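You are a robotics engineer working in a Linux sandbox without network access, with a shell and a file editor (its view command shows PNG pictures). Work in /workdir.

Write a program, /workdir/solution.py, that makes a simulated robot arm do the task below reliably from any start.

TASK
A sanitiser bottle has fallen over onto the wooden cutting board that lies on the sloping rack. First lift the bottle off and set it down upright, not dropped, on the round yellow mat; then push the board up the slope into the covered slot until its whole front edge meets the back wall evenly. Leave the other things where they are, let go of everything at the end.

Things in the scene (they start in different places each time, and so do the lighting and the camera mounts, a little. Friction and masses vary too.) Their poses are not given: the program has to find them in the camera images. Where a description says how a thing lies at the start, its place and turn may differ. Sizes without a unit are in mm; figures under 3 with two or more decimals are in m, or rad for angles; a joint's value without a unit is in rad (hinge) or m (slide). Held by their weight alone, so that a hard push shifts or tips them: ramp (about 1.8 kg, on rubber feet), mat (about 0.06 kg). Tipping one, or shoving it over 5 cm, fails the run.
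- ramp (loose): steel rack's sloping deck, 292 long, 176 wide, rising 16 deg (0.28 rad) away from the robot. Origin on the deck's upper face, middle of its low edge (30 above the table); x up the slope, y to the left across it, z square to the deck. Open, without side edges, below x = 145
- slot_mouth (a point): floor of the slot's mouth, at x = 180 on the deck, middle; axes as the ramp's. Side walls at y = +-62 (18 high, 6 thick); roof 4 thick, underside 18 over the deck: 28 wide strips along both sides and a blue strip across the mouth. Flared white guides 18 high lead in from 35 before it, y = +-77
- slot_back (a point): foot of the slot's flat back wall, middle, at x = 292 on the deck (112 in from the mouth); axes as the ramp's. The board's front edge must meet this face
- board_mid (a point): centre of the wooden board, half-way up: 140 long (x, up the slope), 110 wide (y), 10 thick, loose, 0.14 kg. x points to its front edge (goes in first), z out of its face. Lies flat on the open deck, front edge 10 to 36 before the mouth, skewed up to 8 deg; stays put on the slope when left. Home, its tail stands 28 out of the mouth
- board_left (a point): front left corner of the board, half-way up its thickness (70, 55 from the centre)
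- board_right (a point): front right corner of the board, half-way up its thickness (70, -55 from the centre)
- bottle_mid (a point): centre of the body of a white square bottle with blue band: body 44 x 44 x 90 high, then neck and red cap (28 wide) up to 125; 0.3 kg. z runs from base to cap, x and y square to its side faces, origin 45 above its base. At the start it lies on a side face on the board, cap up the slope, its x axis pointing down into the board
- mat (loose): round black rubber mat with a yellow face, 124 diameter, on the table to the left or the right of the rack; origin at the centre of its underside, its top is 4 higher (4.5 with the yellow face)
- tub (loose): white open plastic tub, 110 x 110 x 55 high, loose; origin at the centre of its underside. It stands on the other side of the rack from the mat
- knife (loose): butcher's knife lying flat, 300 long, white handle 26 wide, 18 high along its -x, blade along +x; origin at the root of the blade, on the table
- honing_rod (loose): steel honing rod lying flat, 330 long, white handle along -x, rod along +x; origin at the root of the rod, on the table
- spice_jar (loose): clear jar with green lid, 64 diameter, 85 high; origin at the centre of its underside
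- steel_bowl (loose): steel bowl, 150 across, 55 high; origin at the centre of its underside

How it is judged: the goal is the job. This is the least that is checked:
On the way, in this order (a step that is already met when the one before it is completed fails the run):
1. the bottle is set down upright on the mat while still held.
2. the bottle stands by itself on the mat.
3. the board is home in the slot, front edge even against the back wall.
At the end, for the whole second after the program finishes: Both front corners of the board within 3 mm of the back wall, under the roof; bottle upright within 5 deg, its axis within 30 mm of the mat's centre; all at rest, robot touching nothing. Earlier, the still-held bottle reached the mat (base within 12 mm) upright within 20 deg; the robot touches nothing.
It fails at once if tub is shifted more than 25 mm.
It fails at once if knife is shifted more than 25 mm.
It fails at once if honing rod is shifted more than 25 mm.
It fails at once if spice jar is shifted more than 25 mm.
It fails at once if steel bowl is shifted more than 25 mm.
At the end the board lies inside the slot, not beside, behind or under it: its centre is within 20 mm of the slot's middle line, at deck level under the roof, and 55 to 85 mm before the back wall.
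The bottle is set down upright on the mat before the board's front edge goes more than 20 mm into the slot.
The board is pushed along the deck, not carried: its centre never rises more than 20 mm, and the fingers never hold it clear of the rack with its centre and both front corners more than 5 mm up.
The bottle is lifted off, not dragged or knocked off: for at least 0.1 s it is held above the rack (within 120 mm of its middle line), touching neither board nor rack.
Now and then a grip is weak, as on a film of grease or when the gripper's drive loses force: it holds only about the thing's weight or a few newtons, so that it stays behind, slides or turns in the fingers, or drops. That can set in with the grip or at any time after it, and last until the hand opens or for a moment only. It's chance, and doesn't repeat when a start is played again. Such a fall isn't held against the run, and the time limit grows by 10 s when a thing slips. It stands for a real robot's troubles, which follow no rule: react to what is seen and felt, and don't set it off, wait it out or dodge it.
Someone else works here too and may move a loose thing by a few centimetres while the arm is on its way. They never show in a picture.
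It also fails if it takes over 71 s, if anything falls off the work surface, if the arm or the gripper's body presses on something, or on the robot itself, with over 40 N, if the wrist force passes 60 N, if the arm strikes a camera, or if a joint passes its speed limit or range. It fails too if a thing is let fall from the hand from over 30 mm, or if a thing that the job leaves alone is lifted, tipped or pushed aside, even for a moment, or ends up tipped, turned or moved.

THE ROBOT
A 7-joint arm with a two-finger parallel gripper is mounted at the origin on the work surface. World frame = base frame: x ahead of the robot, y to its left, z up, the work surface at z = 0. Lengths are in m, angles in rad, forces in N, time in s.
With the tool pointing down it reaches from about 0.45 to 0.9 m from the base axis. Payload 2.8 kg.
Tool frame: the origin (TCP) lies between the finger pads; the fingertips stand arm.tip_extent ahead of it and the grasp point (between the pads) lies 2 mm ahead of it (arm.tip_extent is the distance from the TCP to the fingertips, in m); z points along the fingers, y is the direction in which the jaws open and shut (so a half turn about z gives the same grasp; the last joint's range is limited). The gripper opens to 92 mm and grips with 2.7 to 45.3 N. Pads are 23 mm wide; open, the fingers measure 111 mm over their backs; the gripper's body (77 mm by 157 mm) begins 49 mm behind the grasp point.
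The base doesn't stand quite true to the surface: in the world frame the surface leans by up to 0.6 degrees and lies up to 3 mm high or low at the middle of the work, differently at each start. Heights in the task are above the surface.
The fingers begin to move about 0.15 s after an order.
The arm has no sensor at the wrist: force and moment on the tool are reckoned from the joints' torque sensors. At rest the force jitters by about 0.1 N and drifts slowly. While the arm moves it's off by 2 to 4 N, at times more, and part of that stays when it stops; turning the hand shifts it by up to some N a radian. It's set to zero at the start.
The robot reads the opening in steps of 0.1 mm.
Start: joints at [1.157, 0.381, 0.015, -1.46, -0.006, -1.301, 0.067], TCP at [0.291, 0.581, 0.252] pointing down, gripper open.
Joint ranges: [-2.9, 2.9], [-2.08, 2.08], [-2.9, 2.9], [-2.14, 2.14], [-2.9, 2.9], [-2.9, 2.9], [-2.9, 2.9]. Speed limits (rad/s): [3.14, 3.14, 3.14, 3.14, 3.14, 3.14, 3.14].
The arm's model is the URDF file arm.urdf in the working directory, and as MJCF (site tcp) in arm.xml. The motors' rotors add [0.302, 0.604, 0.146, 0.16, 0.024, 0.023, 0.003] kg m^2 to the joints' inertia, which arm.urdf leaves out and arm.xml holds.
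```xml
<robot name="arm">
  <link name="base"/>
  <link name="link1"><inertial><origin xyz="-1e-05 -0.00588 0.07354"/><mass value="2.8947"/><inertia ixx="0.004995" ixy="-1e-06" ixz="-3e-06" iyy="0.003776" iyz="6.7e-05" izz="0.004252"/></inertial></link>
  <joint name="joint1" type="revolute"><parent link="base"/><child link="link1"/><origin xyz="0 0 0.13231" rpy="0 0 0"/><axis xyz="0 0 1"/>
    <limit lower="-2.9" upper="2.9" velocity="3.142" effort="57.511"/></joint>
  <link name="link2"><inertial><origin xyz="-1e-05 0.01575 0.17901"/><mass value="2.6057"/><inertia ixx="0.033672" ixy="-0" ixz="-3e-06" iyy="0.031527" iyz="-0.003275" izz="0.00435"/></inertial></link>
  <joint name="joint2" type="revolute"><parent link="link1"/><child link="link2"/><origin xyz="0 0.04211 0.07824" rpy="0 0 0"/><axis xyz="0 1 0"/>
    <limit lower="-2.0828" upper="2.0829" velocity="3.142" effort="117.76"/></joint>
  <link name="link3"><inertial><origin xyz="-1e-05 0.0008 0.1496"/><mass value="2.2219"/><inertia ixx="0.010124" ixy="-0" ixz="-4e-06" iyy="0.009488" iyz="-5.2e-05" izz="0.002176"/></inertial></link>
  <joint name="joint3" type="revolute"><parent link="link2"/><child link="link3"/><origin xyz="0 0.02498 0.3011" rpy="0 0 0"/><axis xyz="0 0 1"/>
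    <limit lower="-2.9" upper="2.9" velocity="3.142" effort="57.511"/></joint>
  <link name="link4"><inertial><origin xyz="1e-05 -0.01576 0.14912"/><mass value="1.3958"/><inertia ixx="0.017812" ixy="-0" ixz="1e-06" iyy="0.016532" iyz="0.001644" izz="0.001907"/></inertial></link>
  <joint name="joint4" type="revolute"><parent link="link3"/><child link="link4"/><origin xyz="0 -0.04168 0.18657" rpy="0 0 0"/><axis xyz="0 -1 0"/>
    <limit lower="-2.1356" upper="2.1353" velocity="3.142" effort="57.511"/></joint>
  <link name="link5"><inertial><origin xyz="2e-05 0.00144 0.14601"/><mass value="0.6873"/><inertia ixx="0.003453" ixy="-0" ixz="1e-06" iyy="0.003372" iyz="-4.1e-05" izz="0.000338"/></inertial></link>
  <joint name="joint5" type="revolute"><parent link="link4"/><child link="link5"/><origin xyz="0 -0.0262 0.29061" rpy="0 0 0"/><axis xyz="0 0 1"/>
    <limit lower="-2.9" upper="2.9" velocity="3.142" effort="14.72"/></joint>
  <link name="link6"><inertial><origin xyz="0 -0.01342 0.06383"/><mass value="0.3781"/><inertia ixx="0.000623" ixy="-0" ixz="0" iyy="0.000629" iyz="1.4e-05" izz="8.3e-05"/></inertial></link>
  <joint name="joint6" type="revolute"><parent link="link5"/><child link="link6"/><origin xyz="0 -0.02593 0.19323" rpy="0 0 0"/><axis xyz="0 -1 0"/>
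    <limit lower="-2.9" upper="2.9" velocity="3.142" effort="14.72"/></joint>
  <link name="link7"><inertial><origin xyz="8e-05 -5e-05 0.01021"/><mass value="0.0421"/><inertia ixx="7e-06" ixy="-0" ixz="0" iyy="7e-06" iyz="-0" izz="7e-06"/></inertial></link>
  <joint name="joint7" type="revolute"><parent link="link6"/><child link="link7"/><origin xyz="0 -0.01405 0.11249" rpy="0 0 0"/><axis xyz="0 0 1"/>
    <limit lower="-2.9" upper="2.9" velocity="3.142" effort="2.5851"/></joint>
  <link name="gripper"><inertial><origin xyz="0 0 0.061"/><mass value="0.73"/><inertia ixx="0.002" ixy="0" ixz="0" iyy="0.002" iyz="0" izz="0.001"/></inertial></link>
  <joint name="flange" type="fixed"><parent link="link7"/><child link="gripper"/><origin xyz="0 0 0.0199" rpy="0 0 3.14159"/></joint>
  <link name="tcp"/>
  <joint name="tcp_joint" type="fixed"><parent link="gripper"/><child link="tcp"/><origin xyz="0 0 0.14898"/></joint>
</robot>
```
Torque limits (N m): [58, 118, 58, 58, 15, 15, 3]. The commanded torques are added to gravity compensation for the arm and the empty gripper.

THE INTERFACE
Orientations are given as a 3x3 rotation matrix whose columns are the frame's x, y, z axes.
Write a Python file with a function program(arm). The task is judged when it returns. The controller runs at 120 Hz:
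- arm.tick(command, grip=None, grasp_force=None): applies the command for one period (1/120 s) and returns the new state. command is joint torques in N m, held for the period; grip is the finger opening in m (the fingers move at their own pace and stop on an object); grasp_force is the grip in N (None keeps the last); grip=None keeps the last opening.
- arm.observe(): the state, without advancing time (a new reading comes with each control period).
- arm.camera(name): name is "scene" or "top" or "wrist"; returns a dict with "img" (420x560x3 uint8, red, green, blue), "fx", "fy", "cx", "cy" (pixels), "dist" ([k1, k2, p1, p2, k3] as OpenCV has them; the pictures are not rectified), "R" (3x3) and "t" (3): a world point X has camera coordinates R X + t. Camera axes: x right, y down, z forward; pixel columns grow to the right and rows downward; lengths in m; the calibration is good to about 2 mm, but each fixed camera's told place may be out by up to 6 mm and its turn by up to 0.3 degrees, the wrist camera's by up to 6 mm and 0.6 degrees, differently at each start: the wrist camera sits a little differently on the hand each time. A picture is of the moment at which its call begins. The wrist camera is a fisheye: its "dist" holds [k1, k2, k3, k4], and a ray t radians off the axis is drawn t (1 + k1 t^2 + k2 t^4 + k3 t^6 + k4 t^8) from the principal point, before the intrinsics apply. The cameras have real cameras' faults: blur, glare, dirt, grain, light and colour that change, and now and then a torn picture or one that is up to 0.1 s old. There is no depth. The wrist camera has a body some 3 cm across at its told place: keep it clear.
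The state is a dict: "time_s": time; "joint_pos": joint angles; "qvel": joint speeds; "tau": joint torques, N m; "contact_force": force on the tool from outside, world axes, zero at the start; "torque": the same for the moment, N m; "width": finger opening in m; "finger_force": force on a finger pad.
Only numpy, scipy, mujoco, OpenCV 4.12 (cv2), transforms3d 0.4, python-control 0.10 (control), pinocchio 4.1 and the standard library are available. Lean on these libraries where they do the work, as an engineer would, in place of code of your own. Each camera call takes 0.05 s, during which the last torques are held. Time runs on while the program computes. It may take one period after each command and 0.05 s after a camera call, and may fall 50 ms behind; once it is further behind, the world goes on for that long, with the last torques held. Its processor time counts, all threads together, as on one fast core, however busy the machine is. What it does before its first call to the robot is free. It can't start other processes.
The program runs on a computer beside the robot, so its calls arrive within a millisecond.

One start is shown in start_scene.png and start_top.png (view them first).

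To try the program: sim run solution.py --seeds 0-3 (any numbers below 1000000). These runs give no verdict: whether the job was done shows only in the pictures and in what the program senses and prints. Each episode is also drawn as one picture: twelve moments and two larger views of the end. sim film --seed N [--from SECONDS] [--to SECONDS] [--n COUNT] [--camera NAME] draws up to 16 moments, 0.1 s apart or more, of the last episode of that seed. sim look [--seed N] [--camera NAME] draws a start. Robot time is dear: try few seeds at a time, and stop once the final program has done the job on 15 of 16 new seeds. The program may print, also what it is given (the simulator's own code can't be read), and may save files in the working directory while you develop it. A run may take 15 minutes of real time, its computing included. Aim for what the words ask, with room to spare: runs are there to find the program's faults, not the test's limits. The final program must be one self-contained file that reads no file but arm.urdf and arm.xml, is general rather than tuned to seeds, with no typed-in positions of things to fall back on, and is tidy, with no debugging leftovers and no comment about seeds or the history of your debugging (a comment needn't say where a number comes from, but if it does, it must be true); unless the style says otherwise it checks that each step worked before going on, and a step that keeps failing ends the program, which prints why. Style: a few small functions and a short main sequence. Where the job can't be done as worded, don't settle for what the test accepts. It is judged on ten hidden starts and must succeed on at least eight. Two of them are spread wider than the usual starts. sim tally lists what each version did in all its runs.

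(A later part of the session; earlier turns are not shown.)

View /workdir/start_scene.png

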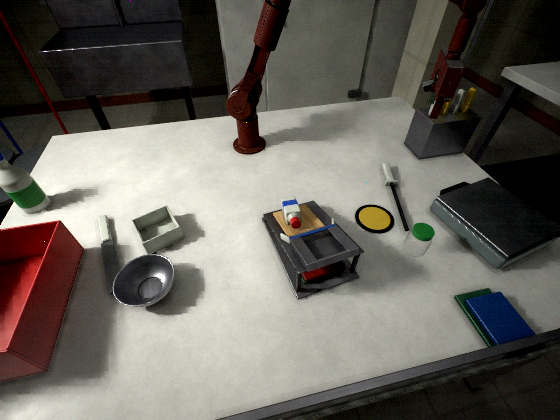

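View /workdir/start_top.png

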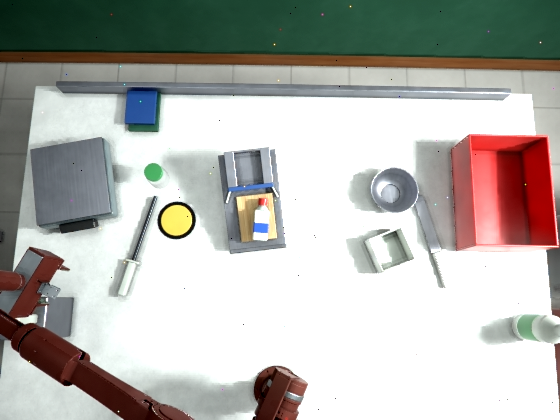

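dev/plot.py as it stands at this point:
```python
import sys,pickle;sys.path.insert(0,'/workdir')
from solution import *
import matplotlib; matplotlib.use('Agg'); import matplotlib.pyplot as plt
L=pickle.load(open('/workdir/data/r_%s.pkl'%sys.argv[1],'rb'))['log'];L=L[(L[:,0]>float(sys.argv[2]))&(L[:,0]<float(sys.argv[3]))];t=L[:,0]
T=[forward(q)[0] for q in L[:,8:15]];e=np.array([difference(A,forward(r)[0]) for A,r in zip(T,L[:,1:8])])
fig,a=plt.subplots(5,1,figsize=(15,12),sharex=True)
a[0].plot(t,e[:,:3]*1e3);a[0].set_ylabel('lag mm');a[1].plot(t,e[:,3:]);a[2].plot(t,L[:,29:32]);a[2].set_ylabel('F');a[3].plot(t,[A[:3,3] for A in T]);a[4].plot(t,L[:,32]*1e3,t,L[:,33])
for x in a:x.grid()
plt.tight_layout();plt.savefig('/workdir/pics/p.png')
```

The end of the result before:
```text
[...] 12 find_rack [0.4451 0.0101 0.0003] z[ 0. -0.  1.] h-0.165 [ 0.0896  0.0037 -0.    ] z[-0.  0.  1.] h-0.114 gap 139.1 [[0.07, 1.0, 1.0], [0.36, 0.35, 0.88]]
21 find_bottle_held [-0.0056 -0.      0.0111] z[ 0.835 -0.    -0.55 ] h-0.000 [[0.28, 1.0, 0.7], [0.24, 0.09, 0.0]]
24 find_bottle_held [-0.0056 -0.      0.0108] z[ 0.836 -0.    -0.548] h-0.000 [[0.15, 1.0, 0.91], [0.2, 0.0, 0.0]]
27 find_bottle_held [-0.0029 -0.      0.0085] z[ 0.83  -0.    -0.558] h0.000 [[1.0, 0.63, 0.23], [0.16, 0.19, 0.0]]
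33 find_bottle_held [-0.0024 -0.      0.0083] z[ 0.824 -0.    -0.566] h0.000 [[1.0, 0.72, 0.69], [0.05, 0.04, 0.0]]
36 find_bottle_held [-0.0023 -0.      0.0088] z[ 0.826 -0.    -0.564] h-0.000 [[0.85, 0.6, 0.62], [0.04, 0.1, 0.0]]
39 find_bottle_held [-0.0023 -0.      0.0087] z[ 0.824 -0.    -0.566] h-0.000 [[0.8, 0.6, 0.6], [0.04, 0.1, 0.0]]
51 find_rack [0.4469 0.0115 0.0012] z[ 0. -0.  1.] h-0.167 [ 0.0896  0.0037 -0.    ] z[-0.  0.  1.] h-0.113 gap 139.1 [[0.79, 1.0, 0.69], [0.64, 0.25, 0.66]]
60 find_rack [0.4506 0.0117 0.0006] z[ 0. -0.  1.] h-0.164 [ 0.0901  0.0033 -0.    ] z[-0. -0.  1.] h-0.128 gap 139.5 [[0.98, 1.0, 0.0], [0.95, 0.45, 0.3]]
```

```bash
cd /workdir; sim run dev/wrap.py --seeds 0-1; sim run dev/wrap.py --seeds 8-11
```

```text
seed 0: ran (34.36 s, 1.02 s of it while the program computed)
  peaks (forces smoothed over 0.04 s; joint_speed as a share of its limit): {'wrist_N': 9.73, 'joint_speed': 0.49}
  printed:
    The bottle stands on the mat and the board is home.
    tag 40856
seed 1: ran (34.74 s, 0.92 s of it while the program computed)
  peaks (forces smoothed over 0.04 s; joint_speed as a share of its limit): {'wrist_N': 9.65, 'joint_speed': 0.48}
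  printed:
    The bottle stands on the mat and the board is home.
    tag 57242
seed 0 drawn, picture: /workdir/pics/film_9_0.png
seed 1 drawn, picture: /workdir/pics/film_9_1.png
2 run
seed 8: ran (35.23 s, 1.07 s of it while the program computed)
  peaks (forces smoothed over 0.04 s; joint_speed as a share of its limit): {'wrist_N': 8.24, 'joint_speed': 0.49}; upsets: ['mat was moved 16 mm at 10.6 s']
  printed:
    The bottle stands on the mat and the board is home.
    tag 05859
seed 9: ran (35.44 s, 1.13 s of it while the program computed)
  peaks (forces smoothed over 0.04 s; joint_speed as a share of its limit): {'wrist_N': 10.56, 'joint_speed': 0.49}; upsets: ['mat was moved 22 mm at 10.9 s']
  printed:
    The bottle stands on the mat and the board is home.
    tag 85788
seed 10: ran (34.37 s, 0.63 s of it while the program computed)
  peaks (forces smoothed over 0.04 s; joint_speed as a share of its limit): {'wrist_N': 10.28, 'joint_speed': 0.48}
  printed:
    The bottle stands on the mat and the board is home.
    tag 61854
seed 11: ran (39.24 s, 1.16 s of it while the program computed)
  peaks (forces smoothed over 0.04 s; joint_speed as a share of its limit): {'wrist_N': 9.8, 'joint_speed': 0.48}
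  printed:
    The bottle stands on the mat and the board is home.
    tag 51700
seed 8 drawn, picture: /workdir/pics/film_13_8.png
seed 9 drawn, picture: /workdir/pics/film_13_9.png
seed 10 drawn, picture: /workdir/pics/film_13_10.png
seed 11 drawn, picture: /workdir/pics/film_13_11.png
4 run
```

```bash
cd /workdir; cat > dev/ends.py <<'E'
import sys,cv2,numpy as np
ims=[]
for f in sys.argv[1:]:
    im=cv2.imread(f)[675:];im=np.hstack([im[:,:600],im[50:350,700:1100].repeat(3,0)[::2].repeat(3,1)[:,::2]]);im=cv2.resize(im,(800,300),interpolation=cv2.INTER_AREA)
    cv2.putText(im,f.split('_')[-1][:-4],(5,290),0,.8,(0,255,0),2);ims.append(im)
if len(ims)%2: ims.append(ims[0]*0)
cv2.imwrite('/workdir/pics/e.png',np.vstack([np.hstack(ims[i:i+2]) for i in range(0,len(ims),2)]))
E
python dev/ends.py pics/film_9_{0,1}.png pics/film_13_{8,9,10,11}.png; grep -H -E "wall_gap|FAIL|touch_deck" data/r_{40856,57242,05859,85788,61854,51700}.txt; cat data/r_57242.txt data/r_51700.txt; python dev/plot.py 57242 17 35
```

View /workdir/pics/e.png

View /workdir/pics/p.png

```text
data/r_40856.txt:19.96-22.63 touch_deck [0.4317 0.072  0.0319] z[-0.271  0.053  0.961] h-0.192 w=0.0720 shot36
data/r_40856.txt:33.00-33.00 wall_gap -0.000725098440943539 w=0.0720 shot39
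data/r_57242.txt:19.84-22.58 touch_deck [ 0.4488 -0.0116  0.0288] z[-0.272 -0.05   0.961] h0.183 w=0.0720 shot36
data/r_57242.txt:33.38-33.38 wall_gap -0.0003887302834844619 w=0.0720 shot39
data/r_05859.txt:21.07-23.70 touch_deck [0.4245 0.0448 0.0299] z[-0.275 -0.031  0.961] h0.111 w=0.0720 shot42
data/r_05859.txt:33.87-33.87 wall_gap 0.00010174256755085542 w=0.0720 shot45
data/r_85788.txt:20.88-23.61 touch_deck [ 0.4649 -0.0192  0.0284] z[-0.275 -0.031  0.961] h0.112 w=0.0720 shot42
data/r_85788.txt:34.09-34.09 wall_gap 0.00014510220490626669 w=0.0720 shot45
data/r_61854.txt:19.77-22.41 touch_deck [ 0.4285 -0.0178  0.0302] z[-0.274  0.038  0.961] h-0.137 w=0.0720 shot36
data/r_61854.txt:33.00-33.00 wall_gap 0.0003667911675223068 w=0.0720 shot39
data/r_51700.txt:24.12-27.05 touch_deck [0.4358 0.096  0.0258] z[-0.271  0.052  0.961] h-0.191 w=0.0720 shot42
data/r_51700.txt:37.88-37.88 wall_gap -0.0005458434182480931 w=0.0720 shot45
0.26-0.35 find_rack [ 0.4523 -0.011  -0.0012] z[ 0. -0.  1.] h0.179 | [ 0.0821 -0.0009 -0.    ] z[-0. -0.  1.] h-0.023 [[1.0, 1.0, 0.0], [0.92, 0.89, 0.0]] shot3
0.61-0.61 find_mat [ 0.5173 -0.246  -0.001 ] z[0. 0. 1.] h-0.000 [[1.0, 1.0, 0.0]] shot6
0.61-0.61 find_jar [0.628 0.36  0.   ] z[0. 0. 1.] h0.000 [[1.0, 1.0, 0.0]] shot6
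0.87-0.96 find_bottle [ 0.504  -0.0096  0.0764] z[0.947 0.168 0.273] h0.160 [[0.9, 1.0, 0.0], [0.81, 0.75, 0.0]] shot9
3.22-3.32 find_rack [ 0.45   -0.0113 -0.0016] z[ 0. -0.  1.] h0.181 | [ 0.0811  0.     -0.    ] z[-0. -0.  1.] h-0.029 [[0.02, 1.0, 0.01], [0.46, 0.89, 0.76]] shot12
3.58-3.71 find_bottle [ 0.501  -0.0098  0.0757] z[0.947 0.167 0.273] h0.195 [[0.15, 1.0, 0.7], [0.44, 0.75, 0.71]] shot15
3.71-3.71 choose [ 0.5073 -0.0088  0.0827] z[-0.314 -0.051 -0.948] h0.178 w=0.0916 shot15
5.95-5.95 find_bottle_shifted [ 0.5021 -0.0085  0.0752] z[0.948 0.168 0.271] h0.193 [[0.19, 1.0, 0.65], [0.29, 0.75, 1.0]] shot18
5.95-7.28 feel False w=0.0916 shot18
7.28-7.79 grip None w=0.0438 shot18
8.05-8.13 find_bottle_held [-0.0016 -0.0001  0.0059] z[ 0.826 -0.    -0.563] h-0.000 [[0.01, 1.0, 0.0], [0.14, 0.05, 0.0]] shot21
9.07-9.17 find_bottle_held [-0.001  -0.0002  0.0052] z[ 0.828 -0.    -0.561] h-0.000 [[0.28, 1.0, 0.08], [0.18, 0.05, 0.0]] shot24
9.17-9.17 choose [ 0.5178 -0.2422  0.0523] z[-0.144 -0.815 -0.561] h-1.745 w=0.0438 shot24
13.25-13.35 find_bottle_held [-0.0067 -0.0003  0.0075] z[ 0.831 -0.    -0.556] h-0.000 [[1.0, 0.9, 0.6], [0.02, 0.13, 0.06]] shot27
13.61-13.61 find_mat [ 0.5201 -0.2469 -0.0007] z[-0. -0.  1.] h0.000 [[0.52, 0.55, 0.23]] shot30
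13.61-14.70 feel True w=0.0438 shot30
14.70-15.28 grip None w=0.0915 shot30
13.61-16.07 let_go None w=0.0916 shot30
16.32-16.32 find_mat [ 0.5194 -0.2479 -0.0018] z[-0.  0.  1.] h0.000 [[0.88, 0.73, 0.57]] shot33
16.32-16.44 find_bottle [ 0.5208 -0.243   0.0463] z[ 0.002 -0.003  1.   ] h-0.186 [[1.0, 1.0, 0.84], [0.15, 0.51, 0.16]] shot33
19.84-19.84 find_rack [ 0.4488 -0.0116 -0.0012] z[ 0. -0.  1.] h0.183 | [ 0.0803 -0.0005 -0.    ] z[-0. -0.  1.] h-0.025 [[0.12, 0.98, 1.0], [0.55, 1.0, 0.99]] shot36
20.95-22.04 feel True w=0.0720 shot36
19.84-22.58 touch_deck [ 0.4488 -0.0116  0.0288] z[-0.272 -0.05   0.961] h0.183 w=0.0720 shot36
23.48-24.36 feel False w=0.0720 shot36
24.36-29.98 feel True w=0.0720 shot36
33.38-33.38 find_rack [ 0.4507 -0.0115 -0.0008] z[ 0. -0.  1.] h0.185 | [ 0.2226  0.0005 -0.    ] z[-0. -0.  1.] h-0.004 [[0.62, 1.0, 0.92], [0.7, 0.81, 0.98]] shot39
33.38-33.38 wall_gap -0.0003887302834844619 w=0.0720 shot39
0.26-0.31 find_rack [ 0.435   0.0965 -0.0006] z[ 0. -0.  1.] h-0.190 | [0.0776 0.0048 0.    ] z[-0. -0.  1.] h-0.086 [[0.98, 1.0, 0.0], [0.71, 0.83, 0.0]] shot3
0.57-0.57 find_mat [ 0.4635 -0.388  -0.0004] z[0. 0. 1.] h-0.000 [[0.23, 1.0, 0.0]] shot6
0.57-0.57 find_jar [0.652 0.336 0.   ] z[0. 0. 1.] h0.000 [[0.23, 1.0, 0.0]] shot6
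0.82-0.93 find_bottle [0.4871 0.0967 0.0771] z[ 0.926 -0.261  0.274] h-0.202 [[0.65, 1.0, 0.0], [0.79, 0.66, 0.0]] shot9
2.94-3.04 find_rack [ 0.4351  0.0961 -0.0011] z[ 0. -0.  1.] h-0.190 | [0.0779 0.0055 0.    ] z[-0. -0.  1.] h-0.089 [[0.84, 1.0, 0.98], [0.09, 0.84, 0.81]] shot12
3.30-3.42 find_bottle [0.4881 0.0955 0.0766] z[ 0.922 -0.267  0.279] h-0.192 [[0.0, 1.0, 1.0], [0.35, 1.0, 0.74]] shot15
3.42-3.42 choose [0.4941 0.0936 0.0836] z[-0.293  0.107 -0.95 ] h-0.267 w=0.0916 shot15
5.66-5.66 find_bottle_shifted [0.4884 0.0958 0.0754] z[ 0.926 -0.255  0.278] h-0.182 [[0.11, 1.0, 1.0], [0.0, 0.66, 1.0]] shot18
5.66-6.99 feel False w=0.0916 shot18
6.99-7.50 grip None w=0.0438 shot18
7.76-7.90 find_bottle_held [-0.0058  0.0001  0.0145] z[ 0.834 -0.    -0.552] h-0.000 [[0.25, 1.0, 0.14], [0.0, 0.0, 0.6]] shot21
8.84-9.00 find_bottle_held [-0.0064  0.0002  0.0148] z[ 0.836 -0.    -0.549] h-0.000 [[0.26, 1.0, 0.16], [0.01, 0.0, 0.64]] shot24
9.00-9.00 choose [ 0.4637 -0.3792  0.0625] z[ 0.    -0.836 -0.549] h-1.571 w=0.0438 shot24
14.03-14.13 find_bottle_held [-0.0165  0.0001  0.0155] z[ 0.999 -0.    -0.047] h0.000 [[1.0, 0.85, 0.48], [0.1, 0.0, 0.0]] shot27
14.39-14.39 find_mat [ 0.4662 -0.3911 -0.0002] z[0. 0. 1.] h-0.000 [[0.0, 0.68, 0.07]] shot30
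14.39-14.39 choose [ 0.4688 -0.3766  0.0665] z[-0.173 -0.984 -0.047] h-1.745 w=0.0438 shot30
17.18-17.32 find_bottle_held [-0.0188  0.0001  0.0081] z[ 0.997 -0.     0.083] h3.142 [[0.12, 0.02, 0.21], [0.17, 0.24, 0.0]] shot33
17.57-17.57 find_mat [ 0.4634 -0.3906 -0.0002] z[-0. -0.  1.] h0.000 [[0.13, 0.47, 0.0]] shot36
17.57-18.86 feel True w=0.0438 shot36
18.86-19.43 grip None w=0.0915 shot36
17.57-20.14 let_go None w=0.0916 shot36
20.40-20.40 find_mat [ 0.4652 -0.3869 -0.001 ] z[ 0. -0.  1.] h0.000 [[0.28, 0.62, 0.39]] shot39
20.40-20.53 find_bottle [ 0.4654 -0.3743  0.0459] z[ 0.015 -0.003  1.   ] h2.916 [[0.86, 1.0, 0.53], [0.04, 0.59, 0.45]] shot39
24.12-24.12 find_rack [ 0.4348  0.0962 -0.0008] z[ 0. -0.  1.] h-0.191 | [0.0777 0.0059 0.    ] z[-0. -0.  1.] h-0.090 [[0.35, 1.0, 1.0], [0.13, 0.88, 0.99]] shot42
25.23-26.51 feel True w=0.0720 shot42
24.12-27.05 touch_deck [0.4358 0.096  0.0258] z[-0.271  0.052  0.961] h-0.191 w=0.0720 shot42
27.95-28.82 feel False w=0.0720 shot42
28.82-34.52 feel True w=0.0720 shot42
37.88-37.88 find_rack [ 0.4361  0.0967 -0.0008] z[ 0. -0.  1.] h-0.192 | [ 0.2228  0.0016 -0.    ] z[-0. -0.  1.] h-0.004 [[0.53, 1.0, 0.97], [0.07, 0.78, 1.0]] shot45
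37.88-37.88 wall_gap -0.0005458434182480931 w=0.0720 shot45
```

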